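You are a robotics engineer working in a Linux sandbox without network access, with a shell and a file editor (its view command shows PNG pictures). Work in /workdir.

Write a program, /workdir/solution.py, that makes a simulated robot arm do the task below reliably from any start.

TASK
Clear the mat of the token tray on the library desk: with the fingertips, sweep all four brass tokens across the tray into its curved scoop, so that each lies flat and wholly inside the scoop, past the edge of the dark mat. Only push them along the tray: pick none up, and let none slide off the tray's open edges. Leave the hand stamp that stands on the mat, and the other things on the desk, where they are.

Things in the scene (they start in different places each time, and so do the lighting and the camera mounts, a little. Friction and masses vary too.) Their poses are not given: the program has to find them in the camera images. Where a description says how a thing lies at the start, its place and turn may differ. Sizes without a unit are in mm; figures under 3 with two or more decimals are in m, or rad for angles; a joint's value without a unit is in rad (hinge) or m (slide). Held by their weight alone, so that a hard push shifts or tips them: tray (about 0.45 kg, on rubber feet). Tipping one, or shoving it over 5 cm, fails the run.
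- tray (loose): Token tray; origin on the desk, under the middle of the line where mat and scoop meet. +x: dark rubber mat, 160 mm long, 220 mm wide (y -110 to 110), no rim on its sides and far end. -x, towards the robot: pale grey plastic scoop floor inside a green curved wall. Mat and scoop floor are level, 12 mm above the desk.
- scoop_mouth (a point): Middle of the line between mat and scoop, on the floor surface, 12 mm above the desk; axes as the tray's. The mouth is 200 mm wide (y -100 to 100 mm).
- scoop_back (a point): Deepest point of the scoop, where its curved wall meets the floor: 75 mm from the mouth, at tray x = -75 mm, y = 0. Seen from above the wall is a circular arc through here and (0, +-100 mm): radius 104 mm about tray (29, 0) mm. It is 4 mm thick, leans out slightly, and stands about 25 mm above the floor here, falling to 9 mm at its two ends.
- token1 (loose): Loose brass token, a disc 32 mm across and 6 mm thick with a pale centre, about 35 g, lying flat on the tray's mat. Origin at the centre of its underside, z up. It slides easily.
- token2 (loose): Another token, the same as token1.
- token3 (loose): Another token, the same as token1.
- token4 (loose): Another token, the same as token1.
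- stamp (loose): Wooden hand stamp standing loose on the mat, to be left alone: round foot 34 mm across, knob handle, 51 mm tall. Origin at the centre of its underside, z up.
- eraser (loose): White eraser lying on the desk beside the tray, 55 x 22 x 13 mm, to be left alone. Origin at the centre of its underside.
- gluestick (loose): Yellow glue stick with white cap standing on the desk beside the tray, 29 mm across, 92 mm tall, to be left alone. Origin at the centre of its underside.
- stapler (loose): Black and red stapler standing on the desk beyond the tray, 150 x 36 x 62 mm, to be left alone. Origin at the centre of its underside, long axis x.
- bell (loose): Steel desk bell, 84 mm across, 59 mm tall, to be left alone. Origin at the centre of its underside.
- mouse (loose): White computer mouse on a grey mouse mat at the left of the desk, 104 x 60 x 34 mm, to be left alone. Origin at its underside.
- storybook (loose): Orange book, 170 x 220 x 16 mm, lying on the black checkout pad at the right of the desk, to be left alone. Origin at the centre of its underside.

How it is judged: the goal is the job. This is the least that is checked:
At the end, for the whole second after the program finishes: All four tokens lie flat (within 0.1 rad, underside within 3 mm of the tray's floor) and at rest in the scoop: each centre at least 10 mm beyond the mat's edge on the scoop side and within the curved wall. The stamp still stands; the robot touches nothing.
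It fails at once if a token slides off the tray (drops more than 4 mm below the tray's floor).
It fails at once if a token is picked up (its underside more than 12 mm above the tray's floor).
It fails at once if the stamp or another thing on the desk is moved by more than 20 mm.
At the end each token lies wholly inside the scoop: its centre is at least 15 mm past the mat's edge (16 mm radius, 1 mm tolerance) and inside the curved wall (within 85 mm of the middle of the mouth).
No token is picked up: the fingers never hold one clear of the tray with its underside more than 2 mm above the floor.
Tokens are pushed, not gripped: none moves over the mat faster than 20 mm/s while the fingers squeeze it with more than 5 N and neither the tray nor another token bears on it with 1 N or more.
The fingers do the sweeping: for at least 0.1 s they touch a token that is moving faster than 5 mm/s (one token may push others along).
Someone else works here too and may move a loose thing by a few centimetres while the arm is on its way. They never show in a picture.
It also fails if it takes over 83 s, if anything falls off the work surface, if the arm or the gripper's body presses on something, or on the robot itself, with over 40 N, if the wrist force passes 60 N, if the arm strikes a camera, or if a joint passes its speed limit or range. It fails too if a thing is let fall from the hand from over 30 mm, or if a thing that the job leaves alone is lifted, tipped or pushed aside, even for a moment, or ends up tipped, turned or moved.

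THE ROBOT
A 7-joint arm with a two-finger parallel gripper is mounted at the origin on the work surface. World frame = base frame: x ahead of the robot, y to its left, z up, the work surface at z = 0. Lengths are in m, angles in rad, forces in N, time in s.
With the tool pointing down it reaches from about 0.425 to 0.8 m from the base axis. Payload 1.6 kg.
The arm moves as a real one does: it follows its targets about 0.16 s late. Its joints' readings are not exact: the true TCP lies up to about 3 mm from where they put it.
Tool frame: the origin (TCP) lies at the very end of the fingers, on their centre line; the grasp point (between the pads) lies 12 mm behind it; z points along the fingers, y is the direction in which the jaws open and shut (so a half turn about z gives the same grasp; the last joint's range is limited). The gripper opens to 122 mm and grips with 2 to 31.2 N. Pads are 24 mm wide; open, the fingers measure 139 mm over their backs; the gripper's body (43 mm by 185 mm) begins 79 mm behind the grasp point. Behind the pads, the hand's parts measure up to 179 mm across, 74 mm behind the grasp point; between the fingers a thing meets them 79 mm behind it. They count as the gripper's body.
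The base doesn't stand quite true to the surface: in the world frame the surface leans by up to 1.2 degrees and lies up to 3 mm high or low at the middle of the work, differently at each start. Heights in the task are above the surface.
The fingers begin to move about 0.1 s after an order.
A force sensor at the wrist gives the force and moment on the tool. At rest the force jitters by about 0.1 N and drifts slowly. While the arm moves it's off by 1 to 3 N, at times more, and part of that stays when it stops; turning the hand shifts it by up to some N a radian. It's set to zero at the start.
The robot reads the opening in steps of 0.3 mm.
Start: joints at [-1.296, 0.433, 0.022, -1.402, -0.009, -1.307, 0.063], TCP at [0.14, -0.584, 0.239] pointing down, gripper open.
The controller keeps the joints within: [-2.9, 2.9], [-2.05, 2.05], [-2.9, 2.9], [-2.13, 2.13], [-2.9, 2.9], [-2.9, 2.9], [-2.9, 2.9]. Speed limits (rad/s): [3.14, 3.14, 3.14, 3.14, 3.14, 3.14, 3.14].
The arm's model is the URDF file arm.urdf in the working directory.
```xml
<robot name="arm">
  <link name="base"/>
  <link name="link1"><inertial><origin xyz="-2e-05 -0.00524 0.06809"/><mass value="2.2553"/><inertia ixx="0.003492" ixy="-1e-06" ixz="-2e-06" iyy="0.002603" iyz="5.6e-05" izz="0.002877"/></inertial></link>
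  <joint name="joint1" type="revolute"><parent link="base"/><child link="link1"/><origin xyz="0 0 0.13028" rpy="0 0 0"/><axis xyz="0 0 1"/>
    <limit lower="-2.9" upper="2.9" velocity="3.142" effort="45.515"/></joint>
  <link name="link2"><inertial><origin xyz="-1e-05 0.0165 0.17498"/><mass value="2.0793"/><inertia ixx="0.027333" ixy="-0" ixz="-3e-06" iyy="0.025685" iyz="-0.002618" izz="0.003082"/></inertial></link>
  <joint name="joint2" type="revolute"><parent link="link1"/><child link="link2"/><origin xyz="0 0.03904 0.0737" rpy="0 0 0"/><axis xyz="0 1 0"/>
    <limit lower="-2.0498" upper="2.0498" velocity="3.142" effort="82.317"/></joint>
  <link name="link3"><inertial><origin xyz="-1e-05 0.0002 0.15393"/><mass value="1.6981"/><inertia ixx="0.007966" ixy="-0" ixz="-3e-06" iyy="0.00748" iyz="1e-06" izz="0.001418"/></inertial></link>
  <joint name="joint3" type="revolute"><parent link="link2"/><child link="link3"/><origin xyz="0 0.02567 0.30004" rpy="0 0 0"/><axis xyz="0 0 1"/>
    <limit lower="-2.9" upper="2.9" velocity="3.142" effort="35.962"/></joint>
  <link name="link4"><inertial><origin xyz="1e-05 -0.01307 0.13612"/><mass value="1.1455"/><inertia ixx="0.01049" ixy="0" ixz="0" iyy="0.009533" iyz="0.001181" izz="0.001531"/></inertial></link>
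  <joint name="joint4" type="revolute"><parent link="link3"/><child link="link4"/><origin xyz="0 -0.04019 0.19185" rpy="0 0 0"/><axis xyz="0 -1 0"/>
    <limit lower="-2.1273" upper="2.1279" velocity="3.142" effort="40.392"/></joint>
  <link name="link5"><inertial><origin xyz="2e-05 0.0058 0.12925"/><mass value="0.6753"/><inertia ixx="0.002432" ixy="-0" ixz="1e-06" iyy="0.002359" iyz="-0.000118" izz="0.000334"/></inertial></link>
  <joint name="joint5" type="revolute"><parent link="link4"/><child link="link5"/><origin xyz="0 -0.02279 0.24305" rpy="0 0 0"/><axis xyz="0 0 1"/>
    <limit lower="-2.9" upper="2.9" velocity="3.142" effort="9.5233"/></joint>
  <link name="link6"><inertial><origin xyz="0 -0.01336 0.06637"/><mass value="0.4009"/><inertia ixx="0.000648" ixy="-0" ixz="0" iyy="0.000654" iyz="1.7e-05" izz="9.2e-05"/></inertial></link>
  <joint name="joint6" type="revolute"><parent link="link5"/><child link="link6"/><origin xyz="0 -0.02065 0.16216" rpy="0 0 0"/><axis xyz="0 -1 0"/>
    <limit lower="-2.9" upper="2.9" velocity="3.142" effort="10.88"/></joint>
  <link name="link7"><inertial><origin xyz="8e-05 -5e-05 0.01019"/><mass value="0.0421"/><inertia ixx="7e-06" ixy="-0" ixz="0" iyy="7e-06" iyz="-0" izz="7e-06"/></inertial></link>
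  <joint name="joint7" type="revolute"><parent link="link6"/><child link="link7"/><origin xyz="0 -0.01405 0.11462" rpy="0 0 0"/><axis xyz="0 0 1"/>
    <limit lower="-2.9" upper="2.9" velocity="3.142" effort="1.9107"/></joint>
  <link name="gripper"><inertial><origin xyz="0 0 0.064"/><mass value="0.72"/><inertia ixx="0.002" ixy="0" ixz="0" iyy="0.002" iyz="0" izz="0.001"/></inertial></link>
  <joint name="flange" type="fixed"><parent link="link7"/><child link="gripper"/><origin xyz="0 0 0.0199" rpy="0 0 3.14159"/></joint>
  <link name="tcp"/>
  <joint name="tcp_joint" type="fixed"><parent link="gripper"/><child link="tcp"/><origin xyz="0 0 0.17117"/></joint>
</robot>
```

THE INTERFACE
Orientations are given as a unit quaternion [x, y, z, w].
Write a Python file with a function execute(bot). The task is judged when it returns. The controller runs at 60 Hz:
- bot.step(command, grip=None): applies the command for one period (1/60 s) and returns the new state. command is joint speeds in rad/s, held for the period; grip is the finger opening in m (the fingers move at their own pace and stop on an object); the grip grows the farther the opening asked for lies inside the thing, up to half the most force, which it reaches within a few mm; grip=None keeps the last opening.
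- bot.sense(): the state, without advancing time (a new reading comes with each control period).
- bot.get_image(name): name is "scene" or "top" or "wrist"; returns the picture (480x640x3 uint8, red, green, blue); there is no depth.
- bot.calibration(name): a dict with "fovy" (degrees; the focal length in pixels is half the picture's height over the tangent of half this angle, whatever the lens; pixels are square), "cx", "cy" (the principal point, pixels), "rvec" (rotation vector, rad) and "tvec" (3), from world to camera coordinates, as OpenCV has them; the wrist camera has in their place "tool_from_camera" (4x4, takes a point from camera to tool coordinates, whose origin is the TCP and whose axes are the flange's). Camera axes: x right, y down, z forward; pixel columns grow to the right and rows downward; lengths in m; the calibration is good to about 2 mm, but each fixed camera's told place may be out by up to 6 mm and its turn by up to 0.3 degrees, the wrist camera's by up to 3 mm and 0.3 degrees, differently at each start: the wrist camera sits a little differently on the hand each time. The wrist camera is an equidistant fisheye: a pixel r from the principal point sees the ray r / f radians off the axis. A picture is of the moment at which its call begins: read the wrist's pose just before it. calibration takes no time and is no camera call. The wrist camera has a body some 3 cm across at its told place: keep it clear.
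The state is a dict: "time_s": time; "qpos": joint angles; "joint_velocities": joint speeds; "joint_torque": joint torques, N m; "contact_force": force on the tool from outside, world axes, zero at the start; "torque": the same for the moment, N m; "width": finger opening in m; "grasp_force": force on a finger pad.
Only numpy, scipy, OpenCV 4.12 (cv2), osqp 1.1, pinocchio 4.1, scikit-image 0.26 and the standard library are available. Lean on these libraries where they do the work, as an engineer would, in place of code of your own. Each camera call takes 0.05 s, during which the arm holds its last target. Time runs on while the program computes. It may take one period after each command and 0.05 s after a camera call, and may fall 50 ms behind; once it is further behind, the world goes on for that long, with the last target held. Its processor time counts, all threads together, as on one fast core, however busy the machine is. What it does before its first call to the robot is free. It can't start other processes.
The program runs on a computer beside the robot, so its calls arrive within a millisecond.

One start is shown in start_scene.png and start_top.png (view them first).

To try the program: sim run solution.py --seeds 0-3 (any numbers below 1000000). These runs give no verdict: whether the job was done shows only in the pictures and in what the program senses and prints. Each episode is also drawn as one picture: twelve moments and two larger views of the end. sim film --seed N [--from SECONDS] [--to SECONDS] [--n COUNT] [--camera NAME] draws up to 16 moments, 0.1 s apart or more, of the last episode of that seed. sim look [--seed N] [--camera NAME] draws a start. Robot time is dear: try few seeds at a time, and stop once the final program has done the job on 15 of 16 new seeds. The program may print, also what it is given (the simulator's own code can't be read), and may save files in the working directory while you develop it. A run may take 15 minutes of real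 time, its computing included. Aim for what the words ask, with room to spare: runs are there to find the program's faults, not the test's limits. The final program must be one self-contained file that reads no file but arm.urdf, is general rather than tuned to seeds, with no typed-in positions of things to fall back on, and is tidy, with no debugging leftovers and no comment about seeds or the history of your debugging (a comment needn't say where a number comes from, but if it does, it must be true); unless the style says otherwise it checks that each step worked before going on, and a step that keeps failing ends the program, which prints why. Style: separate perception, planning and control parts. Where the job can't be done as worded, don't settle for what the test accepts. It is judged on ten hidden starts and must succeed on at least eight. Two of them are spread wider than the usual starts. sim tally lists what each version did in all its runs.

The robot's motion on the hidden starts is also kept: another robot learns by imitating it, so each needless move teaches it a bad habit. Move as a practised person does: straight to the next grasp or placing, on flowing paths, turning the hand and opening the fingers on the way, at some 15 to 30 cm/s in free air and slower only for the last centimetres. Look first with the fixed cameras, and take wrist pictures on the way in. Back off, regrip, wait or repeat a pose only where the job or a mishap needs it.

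View /workdir/start_scene.png

View /workdir/start_top.png

```bash
cd /workdir; ls -la; sim --help; cat arm.urdf | head -60; nproc; python3 --version
```

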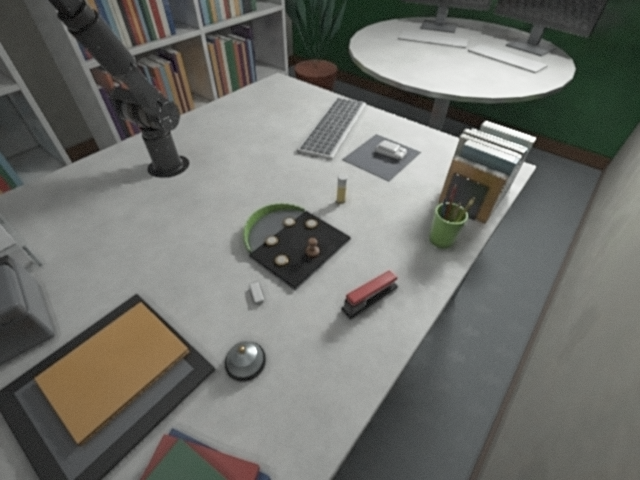

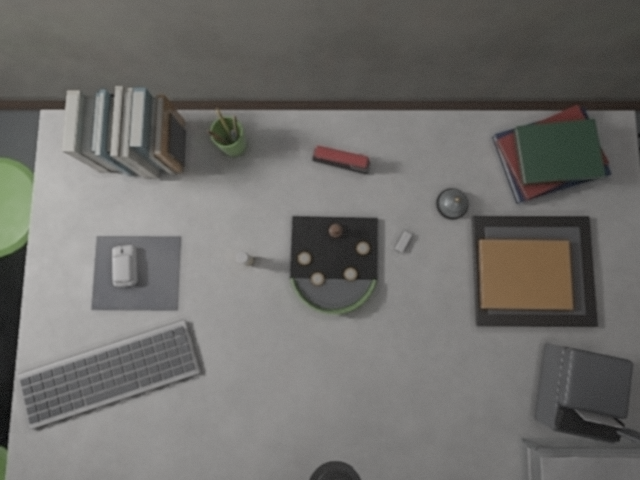

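```text
total 780
drwxr-xr-x  3 agent agent   4096 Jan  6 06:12 .
drwxr-xr-x 23 root  root    4096 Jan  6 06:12 ..
-rw-r--r--  1 agent agent   3451 Jan  1  1970 arm.urdf
drwxr-xr-x  2 agent agent   4096 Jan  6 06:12 pics
-rw-r--r--  1 agent agent 424662 Jan  1  1970 start_scene.png
-rw-r--r--  1 agent agent 356040 Jan  1  1970 start_top.png
usage: sim [-h] {run,look,film,tally} ...

positional arguments:
  {run,look,film,tally}

options:
  -h, --help            show this help message and exit
<robot name="arm">
  <link name="base"/>
  <link name="link1"><inertial><origin xyz="-2e-05 -0.00524 0.06809"/><mass value="2.2553"/><inertia ixx="0.003492" ixy="-1e-06" ixz="-2e-06" iyy="0.002603" iyz="5.6e-05" izz="0.002877"/></inertial></link>
  <joint name="joint1" type="revolute"><parent link="base"/><child link="link1"/><origin xyz="0 0 0.13028" rpy="0 0 0"/><axis xyz="0 0 1"/>
    <limit lower="-2.9" upper="2.9" velocity="3.142" effort="45.515"/></joint>
  <link name="link2"><inertial><origin xyz="-1e-05 0.0165 0.17498"/><mass value="2.0793"/><inertia ixx="0.027333" ixy="-0" ixz="-3e-06" iyy="0.025685" iyz="-0.002618" izz="0.003082"/></inertial></link>
  <joint name="joint2" type="revolute"><parent link="link1"/><child link="link2"/><origin xyz="0 0.03904 0.0737" rpy="0 0 0"/><axis xyz="0 1 0"/>
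    <limit lower="-2.0498" upper="2.0498" velocity="3.142" effort="82.317"/></joint>
  <link name="link3"><inertial><origin xyz="-1e-05 0.0002 0.15393"/><mass value="1.6981"/><inertia ixx="0.007966" ixy="-0" ixz="-3e-06" iyy="0.00748" iyz="1e-06" izz="0.001418"/></inertial></link>
  <joint name="joint3" type="revolute"><parent link="link2"/><child link="link3"/><origin xyz="0 0.02567 0.30004" rpy="0 0 0"/><axis xyz="0 0 1"/>
    <limit lower="-2.9" upper="2.9" velocity="3.142" effort="35.962"/></joint>
  <link name="link4"><inertial><origin xyz="1e-05 -0.01307 0.13612"/><mass value="1.1455"/><inertia ixx="0.01049" ixy="0" ixz="0" iyy="0.009533" iyz="0.001181" izz="0.001531"/></inertial></link>
  <joint name="joint4" type="revolute"><parent link="link3"/><child link="link4"/><origin xyz="0 -0.04019 0.19185" rpy="0 0 0"/><axis xyz="0 -1 0"/>
    <limit lower="-2.1273" upper="2.1279" velocity="3.142" effort="40.392"/></joint>
  <link name="link5"><inertial><origin xyz="2e-05 0.0058 0.12925"/><mass value="0.6753"/><inertia ixx="0.002432" ixy="-0" ixz="1e-06" iyy="0.002359" iyz="-0.000118" izz="0.000334"/></inertial></link>
  <joint name="joint5" type="revolute"><parent link="link4"/><child link="link5"/><origin xyz="0 -0.02279 0.24305" rpy="0 0 0"/><axis xyz="0 0 1"/>
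    <limit lower="-2.9" upper="2.9" velocity="3.142" effort="9.5233"/></joint>
  <link name="link6"><inertial><origin xyz="0 -0.01336 0.06637"/><mass value="0.4009"/><inertia ixx="0.000648" ixy="-0" ixz="0" iyy="0.000654" iyz="1.7e-05" izz="9.2e-05"/></inertial></link>
  <joint name="joint6" type="revolute"><parent link="link5"/><child link="link6"/><origin xyz="0 -0.02065 0.16216" rpy="0 0 0"/><axis xyz="0 -1 0"/>
    <limit lower="-2.9" upper="2.9" velocity="3.142" effort="10.88"/></joint>
  <link name="link7"><inertial><origin xyz="8e-05 -5e-05 0.01019"/><mass value="0.0421"/><inertia ixx="7e-06" ixy="-0" ixz="0" iyy="7e-06" iyz="-0" izz="7e-06"/></inertial></link>
  <joint name="joint7" type="revolute"><parent link="link6"/><child link="link7"/><origin xyz="0 -0.01405 0.11462" rpy="0 0 0"/><axis xyz="0 0 1"/>
    <limit lower="-2.9" upper="2.9" velocity="3.142" effort="1.9107"/></joint>
  <link name="gripper"><inertial><origin xyz="0 0 0.064"/><mass value="0.72"/><inertia ixx="0.002" ixy="0" ixz="0" iyy="0.002" iyz="0" izz="0.001"/></inertial></link>
  <joint name="flange" type="fixed"><parent link="link7"/><child link="gripper"/><origin xyz="0 0 0.0199" rpy="0 0 3.14159"/></joint>
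  <link name="tcp"/>
  <joint name="tcp_joint" type="fixed"><parent link="gripper"/><child link="tcp"/><origin xyz="0 0 0.17117"/></joint>
</robot>4
Python 3.13.15
```

```bash
cd /workdir; for c in run look film tally; do sim $c --help; done; ls pics; for s in 1 2 3 4 5 6 7 8; do sim look --seed $s --camera top; done; sim look --seed 1 --camera wrist
```

```text
usage: sim run [-h] [--seeds SEEDS] [--film] program

positional arguments:
  program

options:
  -h, --help     show this help message and exit
  --seeds SEEDS
  --film
usage: sim look [-h] [--seed SEED] [--camera CAMERA]

options:
  -h, --help       show this help message and exit
  --seed SEED
  --camera CAMERA
usage: sim film [-h] [--seed SEED] [--from START] [--to STOP] [--n N]
                [--camera CAMERA]

options:
  -h, --help       show this help message and exit
  --seed SEED
  --from START
  --to STOP
  --n N
  --camera CAMERA
usage: sim tally [-h] [program]

positional arguments:
  program

options:
  -h, --help  show this help message and exit
picture: /workdir/pics/look_1.png
picture: /workdir/pics/look_2.png
picture: /workdir/pics/look_3.png
picture: /workdir/pics/look_4.png
picture: /workdir/pics/look_5.png
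picture: /workdir/pics/look_6.png
picture: /workdir/pics/look_7.png
picture: /workdir/pics/look_8.png
picture: /workdir/pics/look_9.png
```

```bash
cd /workdir; python3 -c "
import cv2,numpy as np
ims=[cv2.imread(f'pics/look_{i}.png') for i in range(1,10)]
print([i.shape for i in ims])
cv2.imwrite('m.png',np.vstack([np.hstack(ims[i:i+3]) for i in (0,3,6)]))"
```

View /workdir/m.png

```text
[(480, 640, 3), (480, 640, 3), (480, 640, 3), (480, 640, 3), (480, 640, 3), (480, 640, 3), (480, 640, 3), (480, 640, 3), (480, 640, 3)]
```

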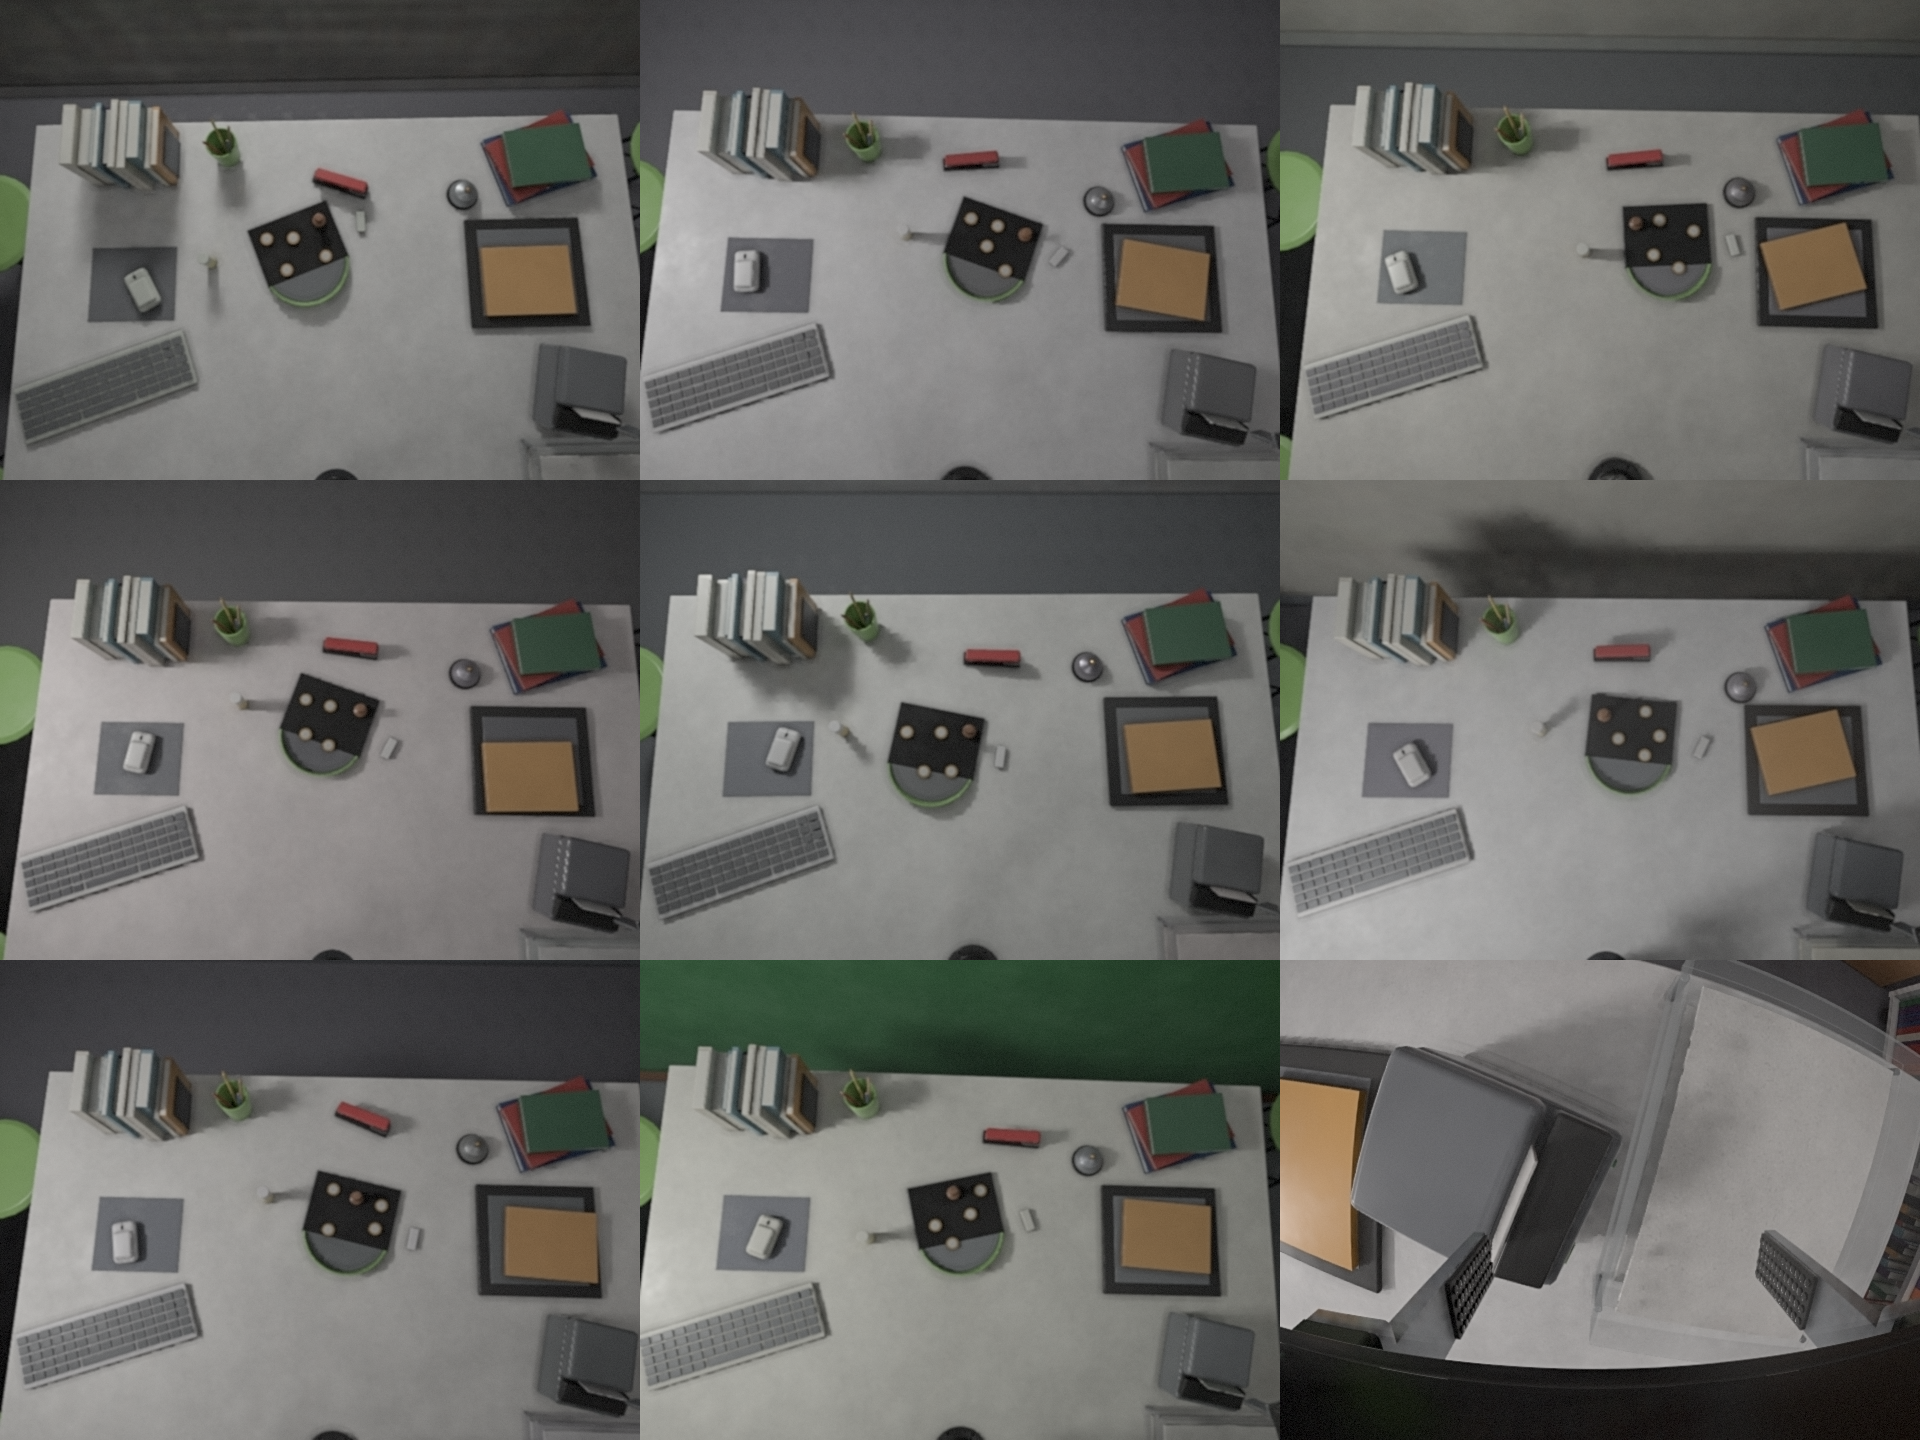

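```bash
cd /workdir; mkdir -p d; cat > ex1.py <<'E'
import numpy as np, cv2, pinocchio as pin, pickle
m=pin.buildModelFromUrdf('arm.urdf'); d=m.createData(); F=m.getFrameId('tcp')
def fk(q):
    pin.framesForwardKinematics(m,d,q); return d.oMf[F].homogeneous.copy()
def ik(T,q):
    q=q.copy()
    for i in range(50):
        A=fk(q); e=np.r_[T[:3,3]-A[:3,3],pin.log3(T[:3,:3]@A[:3,:3].T)]
        J=pin.computeFrameJacobian(m,d,q,F,pin.LOCAL_WORLD_ALIGNED)
        J[:,2]*=0
        q+=np.clip(np.linalg.pinv(J)@e,-.2,.2)
        if np.abs(e).max()<1e-6:break
    return q
def execute(bot):
    s=bot.sense(); print(s)
    cal={n:bot.calibration(n) for n in ('scene','top','wrist')}; print(cal)
    log=[];ims=[]
    q=np.array(s['qpos']); T0=fk(q); print(T0)
    def snap(tag):
        for n in cal:
            s=bot.sense(); ims.append((tag,n,s,bot.get_image(n)))
    snap('start')
    def go(q1,T,g=None,hold=30):
        nonlocal q
        n=int(T*60); q0=q.copy()
        for i in range(1,n+1+hold):
            u=min(i/n,1); qq=q0+(q1-q0)*(10*u**3-15*u**4+6*u**5)
            s=bot.step((qq-q)*60,g); q=qq; log.append((q.copy(),s))
    def pose(x,y,z,a):
        T=np.eye(4); T[:3,:3]=pin.exp3(np.array([0,0,a]))@np.diag([-1.,1,-1]); T[:3,3]=x,y,z; return T
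    a0=np.arctan2(-T0[1,0],-T0[0,0]); print('a0',a0)
    qq=q.copy(); qq[0]=0; go(qq,3); snap('mid'); T1=fk(qq);print(T1)
    a=np.arctan2(-T1[1,0],-T1[0,0])
    go(ik(pose(.55,0,.15,a),q),1.5,0.02); snap('a')
    go(ik(pose(.55,0,.09,a),q),1.0,0.0); snap('b')
    go(ik(pose(.62,0,.09,a),q),1.0,0.02); snap('c')
    go(ik(pose(.72,-.2,.2,a+1.57),q),2.0,0.0); snap('d')
    pickle.dump((cal,log,ims),open('d/ex1.pkl','wb'))
E
sim run ex1.py --seeds 2
```

```text
seed 2: ran (13.2 s)
  peaks (forces smoothed over 0.04 s; joint_speed as a share of its limit): {'wrist_N': 1.14, 'joint_speed': 0.56}
  printed:
    {'time_s': 0.0, 'qpos': array([-1.29160723,  0.43313159,  0.02557682, -1.40205732, -0.00401772,
           -1.30535501,  0.0661202 ]), 'joint_velocities': array([ 0.00090619, -0.00084669,  0.0004856 , -0.00109419, -0.00345196,
           -0.00087745,  0.00759029]), 'joint_torque': array([-1.62114985e-01, -2.55482217e+01, -1.03755502e+00,  1.07861210e+01,
           -3.82101146e-01, -1.66760411e-01,  3.22985075e-03]), 'contact_force': array([0., 0., 0.]), 'torque': array([ 0.00061649,  0.00321629, -0.00175171]), 'grasp_force': 0.0, 'width': 0.12190400000000001}
    {'scene': {'fovy': 68.53099069993318, 'cx': 320.2062031519496, 'cy': 238.0318300201734, 'rvec': array([ 2.28952991,  0.8051499 , -0.31818458]), 'tvec': array([-0.496404  , -0.26477019,  1.17215461])}, 'top': {'fovy': 54.95228860282166, 'cx': 324.8983084565303, 'cy': 234.44539945608906, 'rvec': array([ 2.15194952, -2.11873901,  0.20077656]), 'tvec': array([-3.22154005e-04,  6.30595616e-01,  1.10077648e+00])}, 'wrist': {'fovy': 65.70646984690485, 'cx': 317.31974985523397, 'cy': 234.31636796080306, 'tool_from_camera': array([[ 2.61541682e-04, -9.69442396e-01, -2.45318921e-01,
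             6.62104685e-02],
           [ 9.99999927e-01,  3.21757505e-04, -2.05380421e-04,
            -1.48697184e-02],
           [ 2.78037691e-04, -2.45318849e-01,  9.69442409e-01,
            -1.51394705e-01],
           [ 0.00000000e+00,  0.00000000e+00,  0.00000000e+00,
             1.00000000e+00]])}}
    [[ 2.35108529e-01 -9.71944662e-01  6.89584908e-03  1.45547082e-01]
     [-9.71968853e-01 -2.35107853e-01  9.20073660e-04 -5.82525576e-01]
     [ 7.27007589e-04 -6.91886769e-03 -9.99975800e-01  2.38014453e-01]
     [ 0.00000000e+00  0.00000000e+00  0.00000000e+00  1.00000000e+00]]
    a0 1.8081266163781056
    [[ 9.99123784e-01 -4.18405591e-02  1.01588445e-03  6.00079049e-01]
     [-4.18465754e-02 -9.99100344e-01  6.88238686e-03 -2.06188208e-02]
     [ 7.27007589e-04 -6.91886769e-03 -9.99975800e-01  2.38014453e-01]
     [ 0.00000000e+00  0.00000000e+00  0.00000000e+00  1.00000000e+00]]
seed 2 drawn, picture: /workdir/pics/film_1_2.png
1 run
```

```bash
cd /workdir; cat > an1.py <<'E'
import pickle,numpy as np,cv2
import matplotlib
E
python3 an1.py; python3 -c "
import pickle,numpy as np,cv2
cal,log,ims=pickle.load(open('d/ex1.pkl','rb'))
w=[i[3][...,::-1] for i in ims if i[1]=='wrist'][1:]
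t=[i[3][...,::-1] for i in ims if i[1]=='top'];s=[i[3][...,::-1] for i in ims if i[1]=='scene']
cv2.imwrite('m.png',np.vstack([np.hstack(w[:3]),np.hstack([w[3],w[4],t[3]]),np.hstack([s[3],s[4],t[5]])]))
for n in ('top','scene'):
  R=cv2.Rodrigues(cal[n]['rvec'])[0];print(-R.T@cal[n]['tvec'])
np.set_printoptions(precision=4,suppress=True,linewidth=200)
for q,s in log[::15]: print(round(s['time_s'],2),s['qpos']-q,s['contact_force'],s['width'])
print([ (i[0],i[2]['qpos']) for i in ims[::3]])
"
```

View /workdir/m.png

View /workdir/pics/film_1_2.png

```text
[0.42895447 0.02218307 1.19367741]
[ 1.00730298 -0.45395711  0.6853687 ]
0.17 [ 0.     -0.0002  0.0001  0.0001  0.0001 -0.0002 -0.    ] [ 0.0107  0.0371 -0.0944] 0.12190400000000001
0.42 [-0.0078 -0.0002  0.0001  0.0002 -0.0008 -0.0005 -0.    ] [ 0.4004 -0.1771 -0.2397] 0.12190400000000001
0.67 [-0.0394 -0.0002 -0.0022  0.0002 -0.004  -0.0014 -0.0023] [ 0.2478  0.3947 -0.1853] 0.12190400000000001
0.92 [-0.0654 -0.0001 -0.0034  0.0003 -0.0045 -0.0039 -0.0021] [ 0.4829 -0.7855 -0.0971] 0.12190400000000001
1.17 [-0.0944 -0.0001 -0.0042  0.0004 -0.0053 -0.0029 -0.0018] [-0.6498 -0.6241  0.1841] 0.12190400000000001
1.42 [-0.1162 -0.0001 -0.0037  0.0004 -0.0049  0.0011 -0.0021] [ 1.0059 -0.6908 -2.3363] 0.12190400000000001
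1.67 [-0.1273 -0.     -0.0036  0.0004 -0.0048  0.0014 -0.0021] [-0.4158  0.843  -0.7351] 0.12190400000000001
1.92 [-0.1219 -0.     -0.0036  0.0005 -0.0048  0.0014 -0.0021] [-0.5162  0.2234  1.2551] 0.12190400000000001
2.17 [-0.1024 -0.0001 -0.0034  0.0005 -0.0047  0.0014 -0.0033] [0.0806 1.7331 0.1965] 0.12190400000000001
2.42 [-0.0761 -0.     -0.003   0.0004 -0.0044  0.0013 -0.0037] [-0.7836  2.4555  0.1296] 0.12190400000000001
2.67 [-0.045  -0.0001 -0.003   0.0004 -0.0043  0.0012 -0.0037] [-0.8755  2.1805 -0.4772] 0.12190400000000001
2.92 [-0.0185 -0.0001 -0.0031  0.0005 -0.0045  0.0009 -0.0037] [-0.1089  2.3785 -0.1392] 0.12190400000000001
3.17 [-0.0064 -0.0001 -0.0033  0.0004 -0.0053 -0.0008 -0.0036] [0.1422 1.8914 0.0011] 0.12190400000000001
3.42 [-0.0052 -0.0001 -0.0034  0.0004 -0.0055 -0.0013 -0.0036] [ 0.1295  1.5644 -0.0528] 0.12190400000000001
3.82 [-0.0042 -0.0001 -0.0034  0.0004 -0.0055 -0.0015 -0.0036] [-0.0278  1.5908  0.3102] 0.12190400000000001
4.07 [-0.0054  0.001  -0.0034  0.012  -0.0052 -0.0111 -0.0056] [0.334  1.4501 0.0096] 0.097584
4.32 [-0.0089  0.0028 -0.0034  0.0366 -0.0046 -0.0314 -0.0092] [0.1962 1.8947 0.2783] 0.04864
4.57 [-0.0114  0.0046 -0.0034  0.0509 -0.0041 -0.0465 -0.0119] [0.5004 2.1837 0.0223] 0.020368
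4.82 [-0.0108  0.0043 -0.0034  0.0477 -0.0041 -0.0441 -0.0114] [ 0.4233  2.4962 -0.1086] 0.020064000000000002
5.07 [-0.0076  0.0022 -0.0034  0.0263 -0.0047 -0.0252 -0.0078] [-0.3736  1.7    -0.5015] 0.020064000000000002
5.32 [-0.0046  0.0002 -0.0034  0.005  -0.0054 -0.0058 -0.0042] [-0.0825  2.0064 -0.3784] 0.020064000000000002
5.57 [-0.0041 -0.0002 -0.0034  0.0008 -0.0055 -0.0017 -0.0035] [-0.3146  1.9036  0.142 ] 0.020064000000000002
5.97 [-0.004  -0.0002 -0.0034  0.0003 -0.0055 -0.0015 -0.0034] [-0.3691  1.7926  0.2489] 0.020064000000000002
6.22 [-0.004  -0.0085 -0.0034  0.0067 -0.0052 -0.014  -0.0037] [-0.0963  1.7049  0.2747] 0.001824
6.47 [-0.004  -0.0238 -0.0041  0.0175 -0.0048 -0.0358 -0.004 ] [-0.1685  2.2478  0.3387] 0.000608
6.72 [-0.004  -0.0161 -0.004   0.0146 -0.0047 -0.0308 -0.004 ] [ 0.6868  2.24   -1.0337] 0.000608
6.97 [-0.0041 -0.0029 -0.004   0.0032 -0.0054 -0.0078 -0.0035] [-0.142   1.7524 -0.1382] 0.000608
7.22 [-0.004  -0.0005 -0.004   0.0006 -0.0055 -0.0019 -0.0034] [-0.2913  1.9374  0.1371] 0.000608
7.62 [-0.0041 -0.0002 -0.004   0.0003 -0.0056 -0.0015 -0.0034] [-0.327   1.7434  0.1077] 0.000608
7.87 [-0.0034 -0.0114 -0.004  -0.0242 -0.0052  0.0072 -0.0026] [-0.8096  1.8507 -0.1422] 0.01824
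8.12 [-0.0015 -0.0299 -0.004  -0.0545 -0.005   0.019  -0.0005] [0.0361 1.9325 0.6897] 0.020064000000000002
8.37 [ 0.0004 -0.0251 -0.0039 -0.0464 -0.005   0.0215 -0.0007] [-0.408   1.7935  0.0818] 0.020064000000000002
8.62 [-0.0009 -0.005  -0.0038 -0.01   -0.0054  0.0045 -0.0026] [-0.1471  1.4794 -0.4328] 0.020064000000000002
8.87 [-0.0034 -0.0006 -0.0039 -0.0008 -0.0055 -0.0008 -0.0032] [0.0359 1.7483 0.1332] 0.020064000000000002
9.27 [-0.0042 -0.0002 -0.0039  0.0002 -0.0055 -0.0015 -0.0034] [ 0.0203  1.7339 -0.0419] 0.020064000000000002
9.52 [ 0.0004 -0.0029 -0.0037 -0.0092 -0.0053  0.0049  0.0242] [-0.3859  1.5767 -0.1751] 0.001824
9.77 [ 0.0133 -0.0111 -0.0037 -0.0378 -0.0051  0.025   0.1094] [-0.3866  1.8034 -0.5354] 0.000608
10.02 [ 0.0272 -0.02   -0.0036 -0.0689 -0.0049  0.0468  0.202 ] [-1.2951  2.99    0.7478] 0.000608
10.27 [ 0.035  -0.025  -0.0037 -0.0867 -0.0051  0.0598  0.2551] [-0.5829  1.5138  0.1952] 0.000608
10.52 [ 0.0332 -0.0241 -0.0037 -0.084  -0.0053  0.0581  0.2398] [-0.9136  2.8229 -0.139 ] 0.000608
10.77 [ 0.0226 -0.0176 -0.0038 -0.062  -0.0055  0.0425  0.1734] [-1.5651  2.2413 -0.0477] 0.000608
11.02 [ 0.007  -0.0082 -0.0038 -0.0298 -0.0056  0.0197  0.077 ] [-2.4887  1.6985  0.3392] 0.000608
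11.27 [-0.0072 -0.0011 -0.0038 -0.0055 -0.0056  0.0022  0.0057] [-2.3582  1.7367  0.0355] 0.000608
11.52 [-0.0066 -0.0001 -0.0037 -0.0004 -0.0056 -0.0013 -0.0046] [-2.2639  1.4081 -0.2585] 0.000608
[('start', array([-1.2916,  0.4331,  0.0256, -1.4021, -0.004 , -1.3054,  0.0661])), ('mid', array([-0.0047,  0.433 ,  0.0222, -1.4017, -0.0096, -1.3068,  0.0625])), ('a', array([ 0.0371,  0.4062,  0.0221, -1.6788, -0.0171, -1.0576,  0.1088])), ('b', array([ 0.0373,  0.4738,  0.0215, -1.7465, -0.0202, -0.9224,  0.1114])), ('c', array([ 0.0323,  0.5913,  0.0217, -1.5406, -0.0223, -1.0109,  0.1051])), ('d', array([-0.2402,  0.7713,  0.0217, -0.9227, -0.0237, -1.4491, -1.7501]))]
Traceback (most recent call last):
  File "/workdir/an1.py", line 2, in <module>
    import matplotlib
ModuleNotFoundError: No module named 'matplotlib'
```

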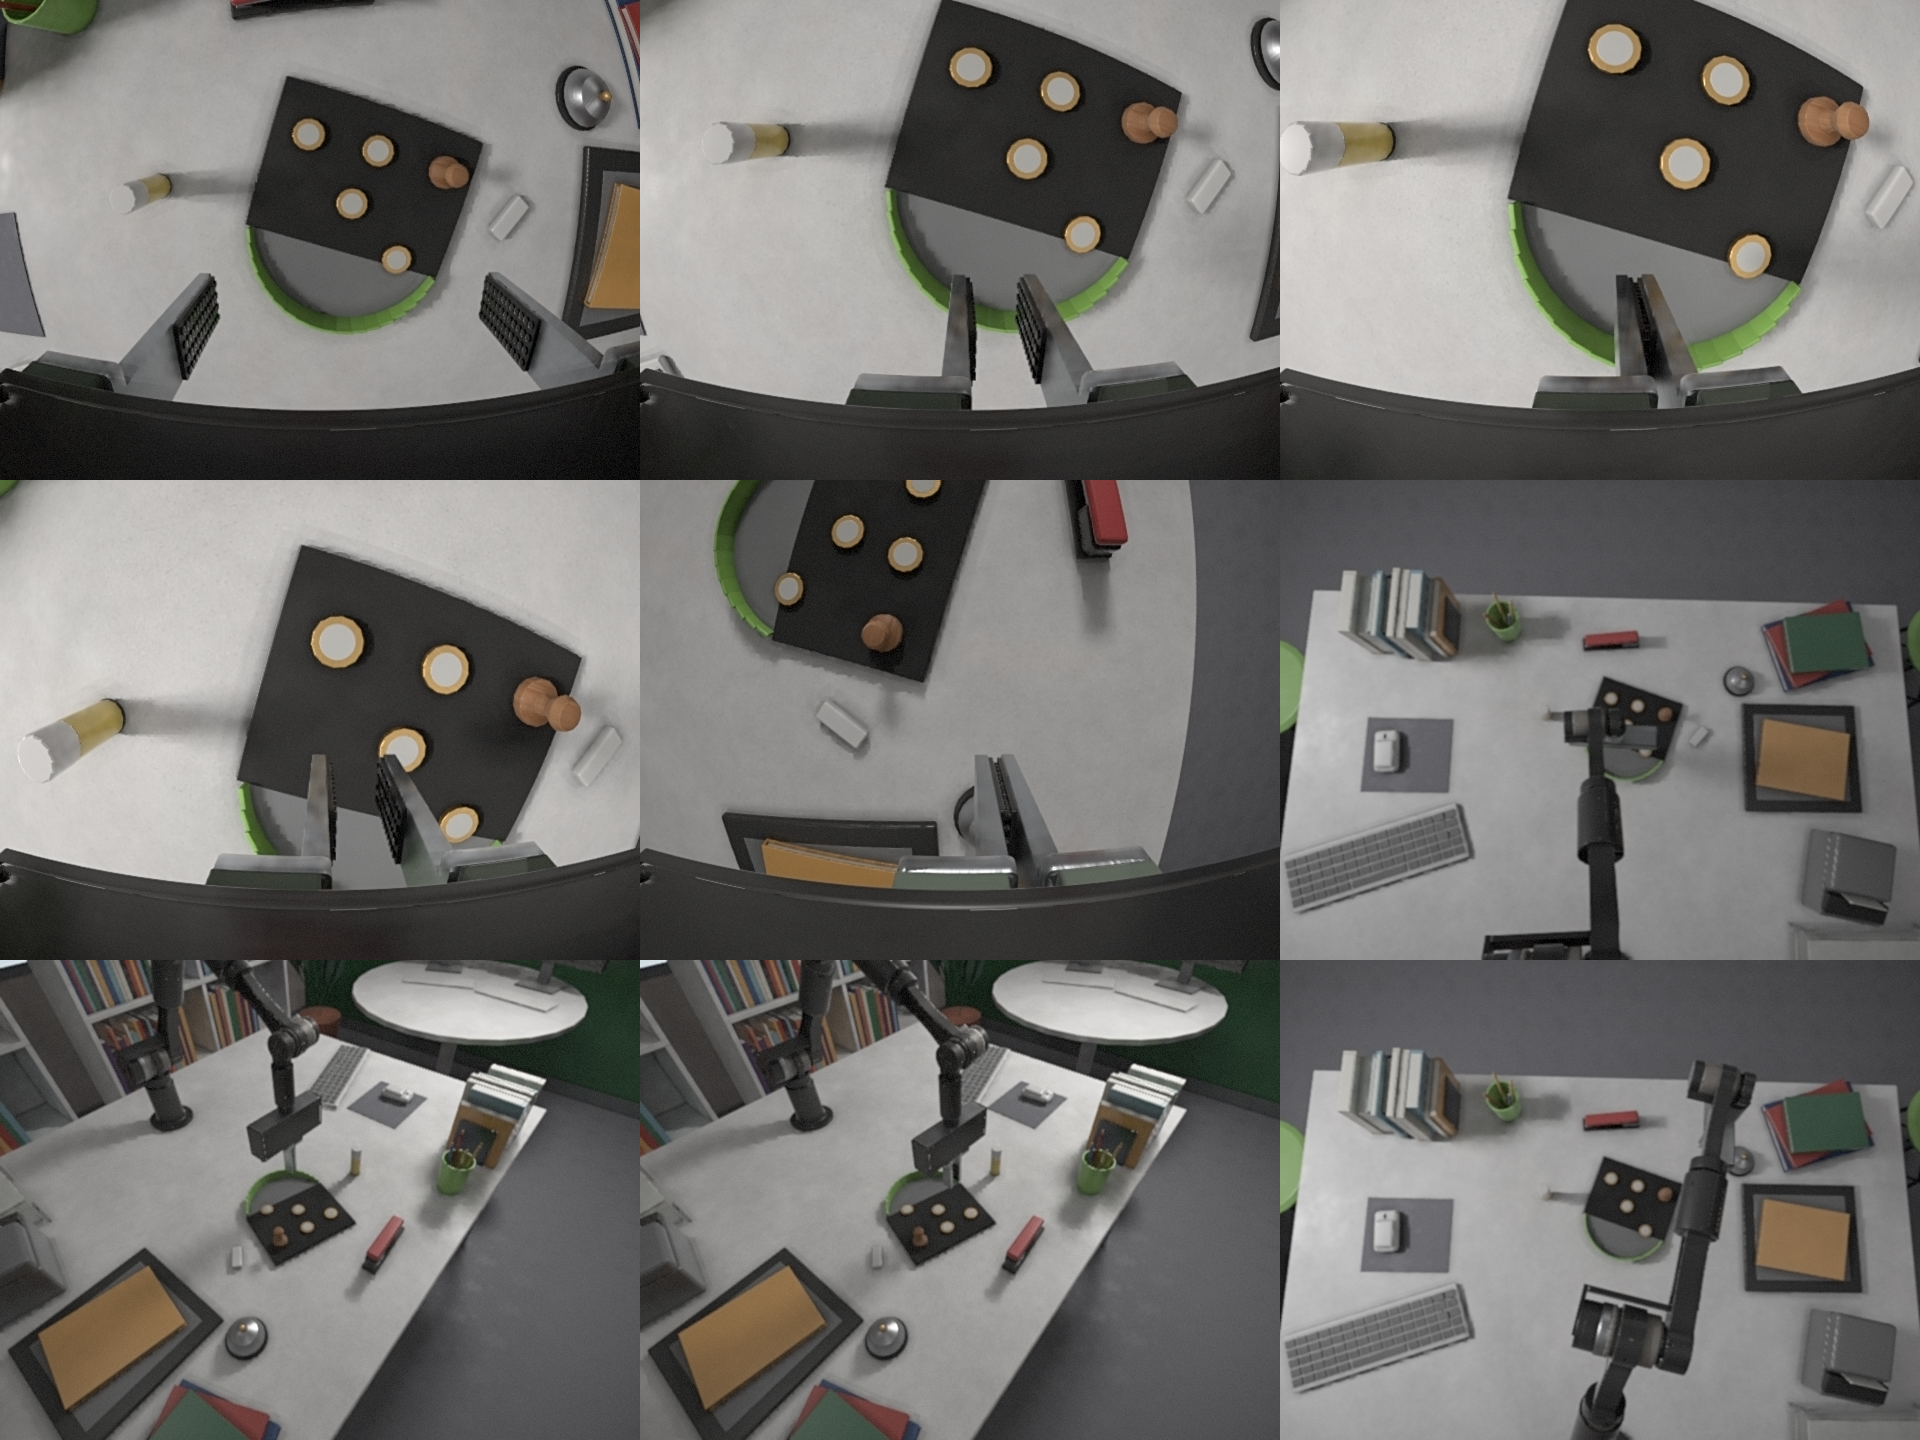

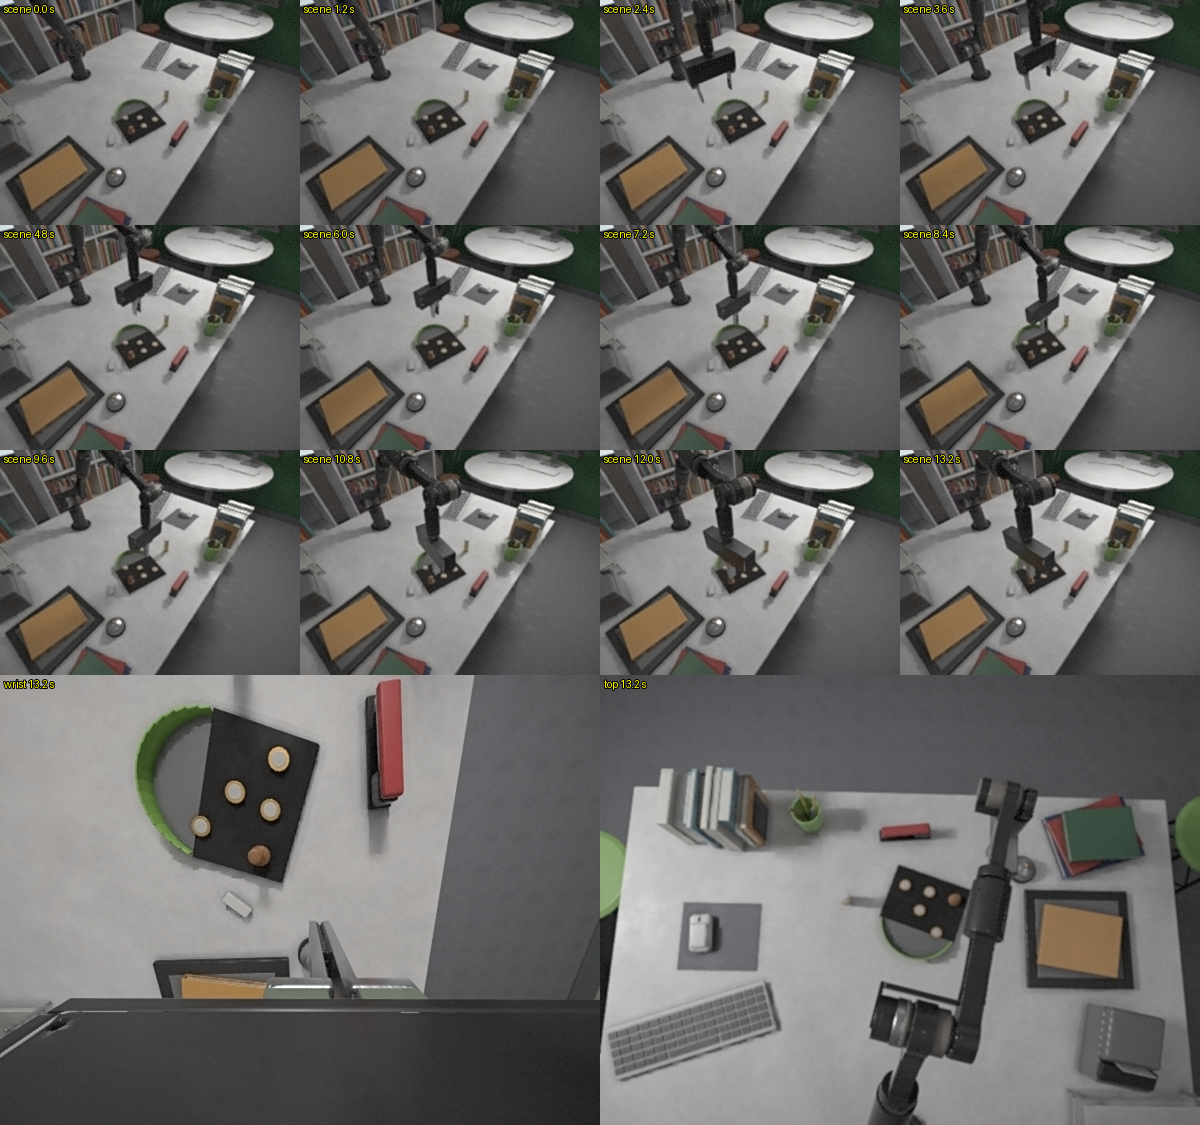

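```bash
cd /workdir; cat > an1.py <<'E'
import pickle,numpy as np,cv2
from scipy.optimize import least_squares
from scipy import signal
cal,log,ims=pickle.load(open('d/ex1.pkl','rb'))
w=[i[3][...,::-1] for i in ims if i[1]=='wrist']
c=cal['wrist']; f=240/np.tan(np.radians(c['fovy'])/2); Ti=np.linalg.inv(c['tool_from_camera'])
def proj(P):
    p=P@Ti[:3,:3].T+Ti[:3,3]; r=np.hypot(p[...,0],p[...,1]); k=f*np.arctan2(r,p[...,2])/r
    return np.stack([c['cx']+k*p[...,0],c['cy']+k*p[...,1]],-1).astype(np.float32)
def view(im,fn,a,b):
    A,B=np.meshgrid(np.arange(*a,.2),np.arange(*b,.2)); uv=proj(fn(A,B)/1000)
    o=cv2.remap(im.copy(),uv[...,0],uv[...,1],cv2.INTER_CUBIC); o=(255*(o/255.)**.7).astype(np.uint8)
    for v in range(a[0],a[1],10): o[::4,(v-a[0])*5]=(0,0,255) if v==0 else (255,255,0)
    for v in range(b[0],b[1],10): o[(v-b[0])*5,::4]=(0,0,255) if v==0 else (255,255,0)
    return o
o=[view(w[1],lambda A,B:np.stack([A,0*A+s*61,B],-1),(-30,30),(-90,20)) for s in (1,-1)]
o+=[view(w[k],lambda A,B:np.stack([0*A+12,A,B],-1),(-60,60),(-90,20)) for k in (2,)]
o+=[view(w[1],lambda A,B:np.stack([0*A+12,A,B],-1),(30,110),(-90,20))]
cv2.imwrite('m.png',np.vstack([np.hstack(o),cv2.resize(np.hstack([w[1][260:410,100:300],w[1][260:410,440:640],w[4][260:410,280:480]]),(1600,400),interpolation=cv2.INTER_CUBIC)]))
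t=np.array([s['time_s'] for q,s in log]);Q=np.array([q for q,s in log]);M=np.array([s['qpos'] for q,s in log])
tt=np.arange(t[0],t[-1],1/600)
for j in (0,1,3,5,6):
  def res(p):
    u=np.interp(tt-p[0],t,Q[:,j]-Q[0,j])
    for tau in p[1:3]:
        a=np.exp(-1/600/tau); u=signal.lfilter([1-a],[1,-a],u)
    return (np.interp(t,tt,u)+Q[0,j]+p[3]-M[:,j])[60:]
  r=least_squares(res,[.05,.08,.03,0],bounds=([0,1e-3,1e-3,-1],[1,1,1,1]),x_scale=.01);print(j,r.x.round(4),r.fun.std())
E
python3 an1.py; for s in $(seq 10 49); do sim look --seed $s --camera top >/dev/null; done; ls pics | wc -l
python3 -c "
import cv2,numpy as np
ims=[cv2.imread(f'pics/look_{i}.png')[140:340,205:445] for i in range(10,50)]
cv2.imwrite('m2.png',np.vstack([np.hstack(ims[i:i+8]) for i in range(0,40,8)]))"
```

View /workdir/m.png

View /workdir/m2.png

```text
0 [ 0.1491  0.001   0.001  -0.0037] 0.0016909873787309176
1 [ 0.0578  0.0596  0.0386 -0.0003] 0.001102529819902331
3 [0.0634 0.0942 0.001  0.0002] 0.001066560992800785
5 [ 0.      0.0807  0.0753 -0.001 ] 0.0013483651385186363
6 [ 0.036   0.0583  0.0583 -0.0035] 0.0009392874312424204
50
```

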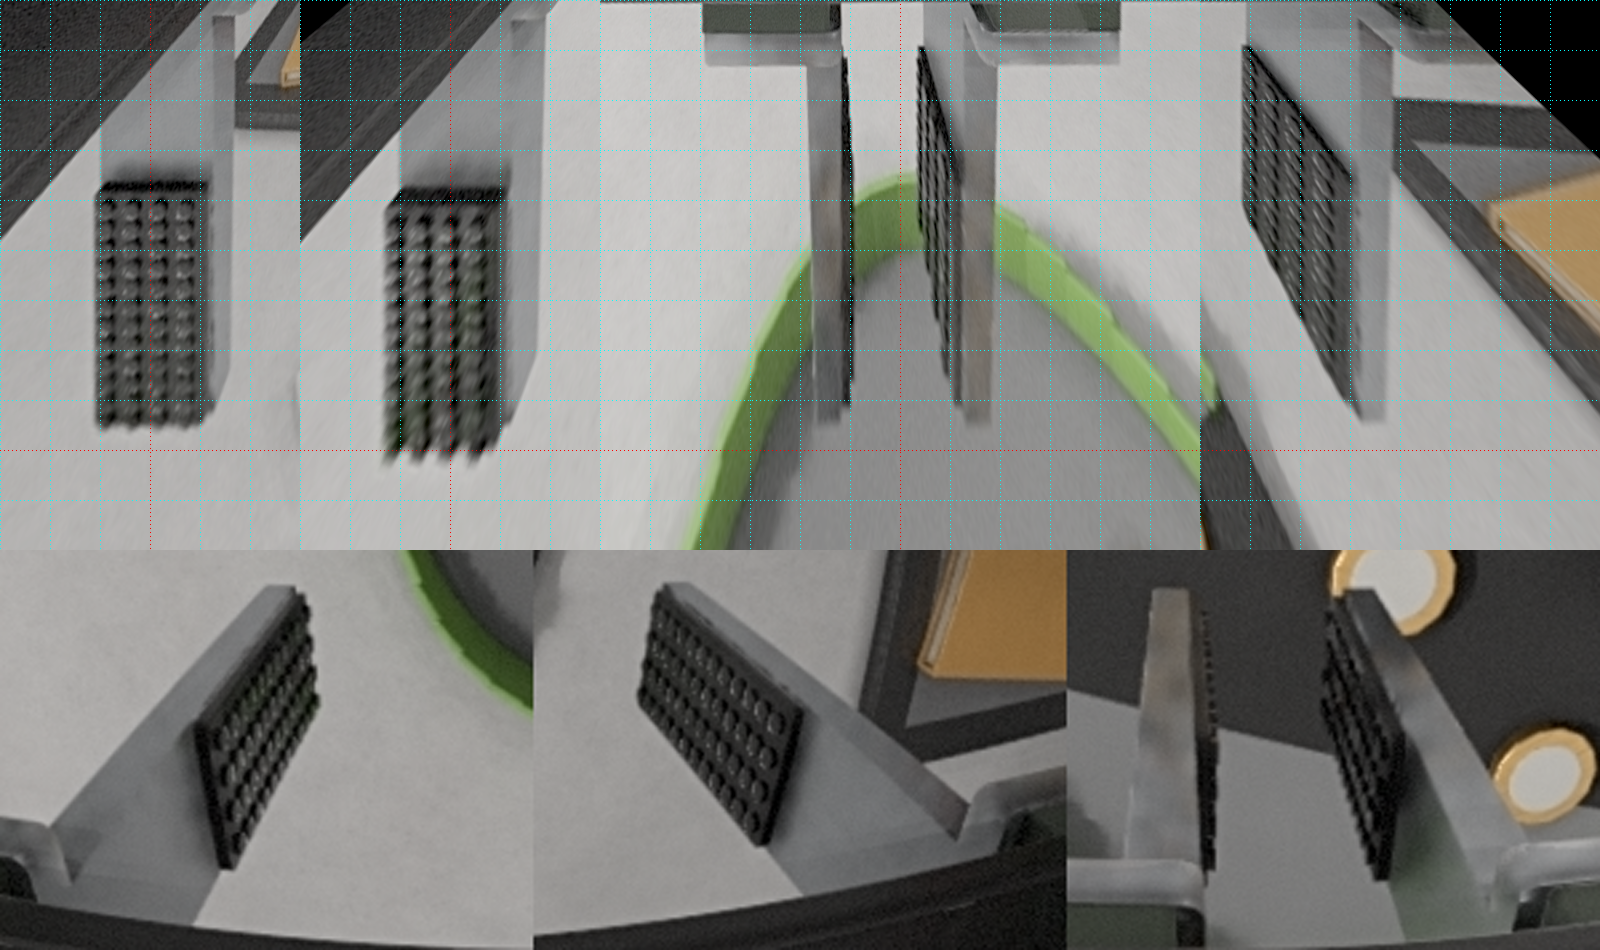

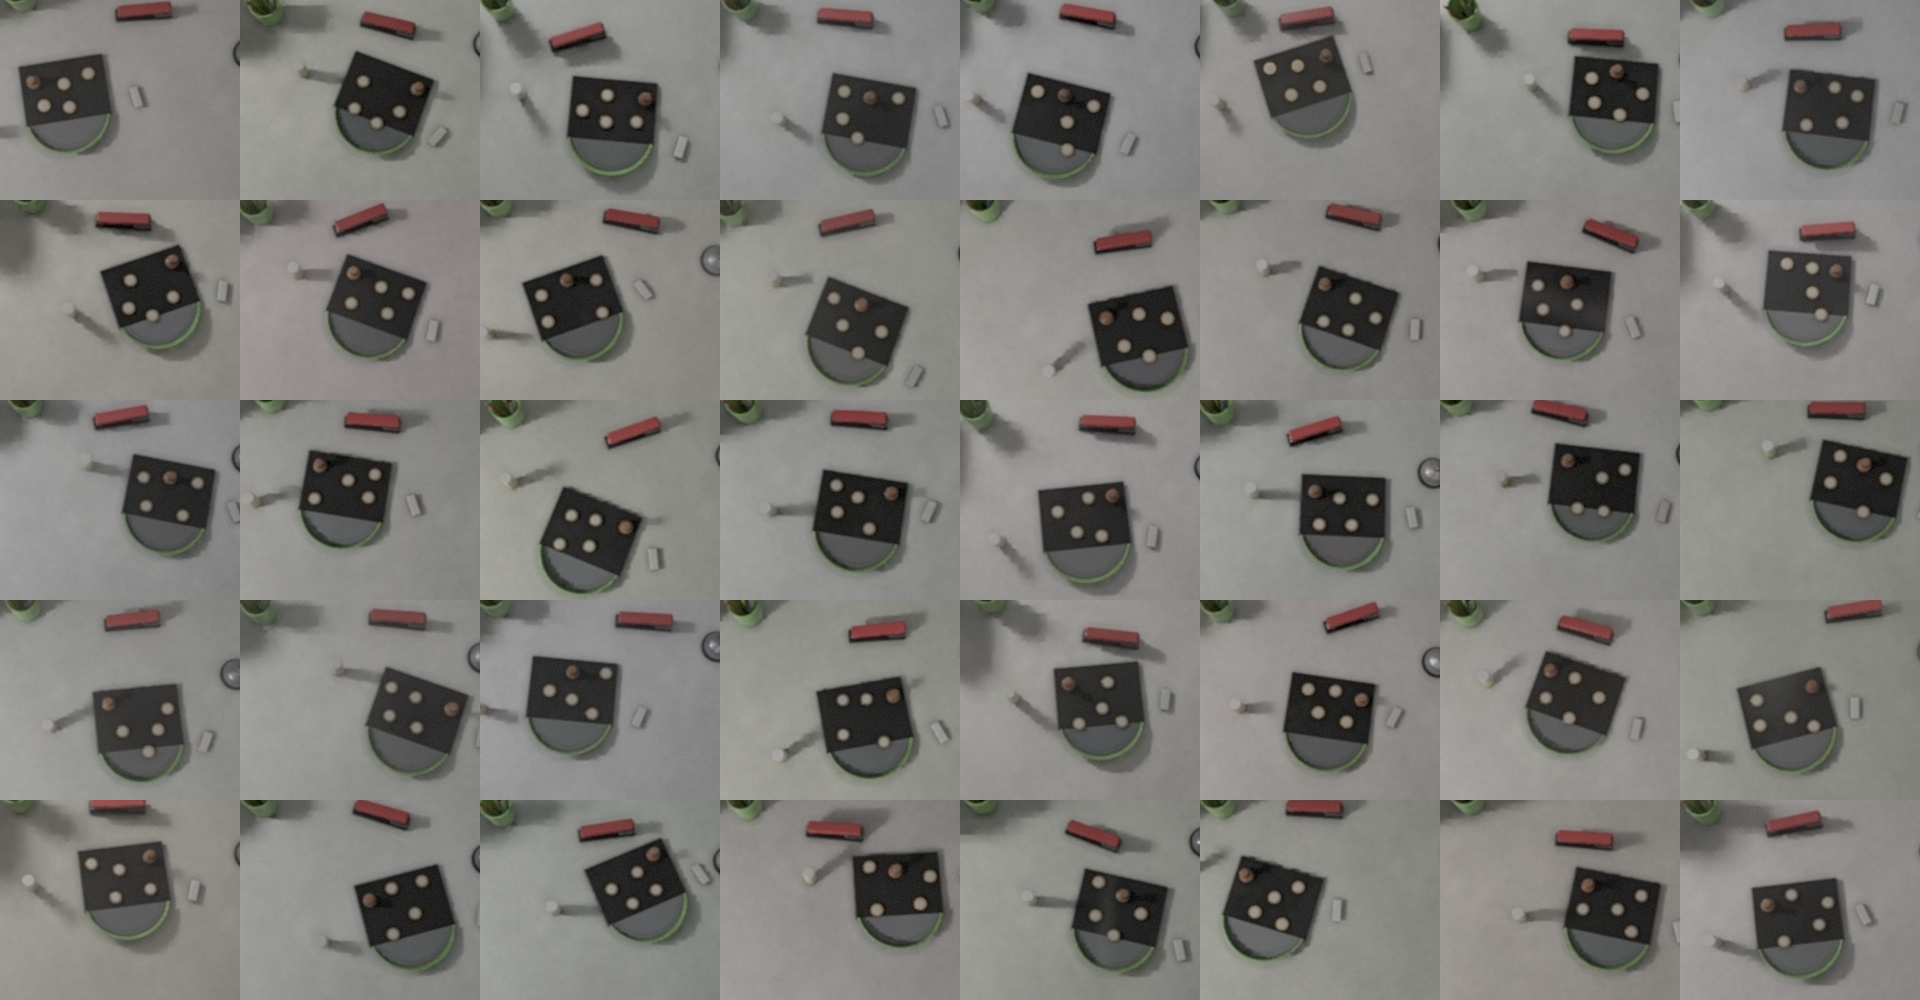

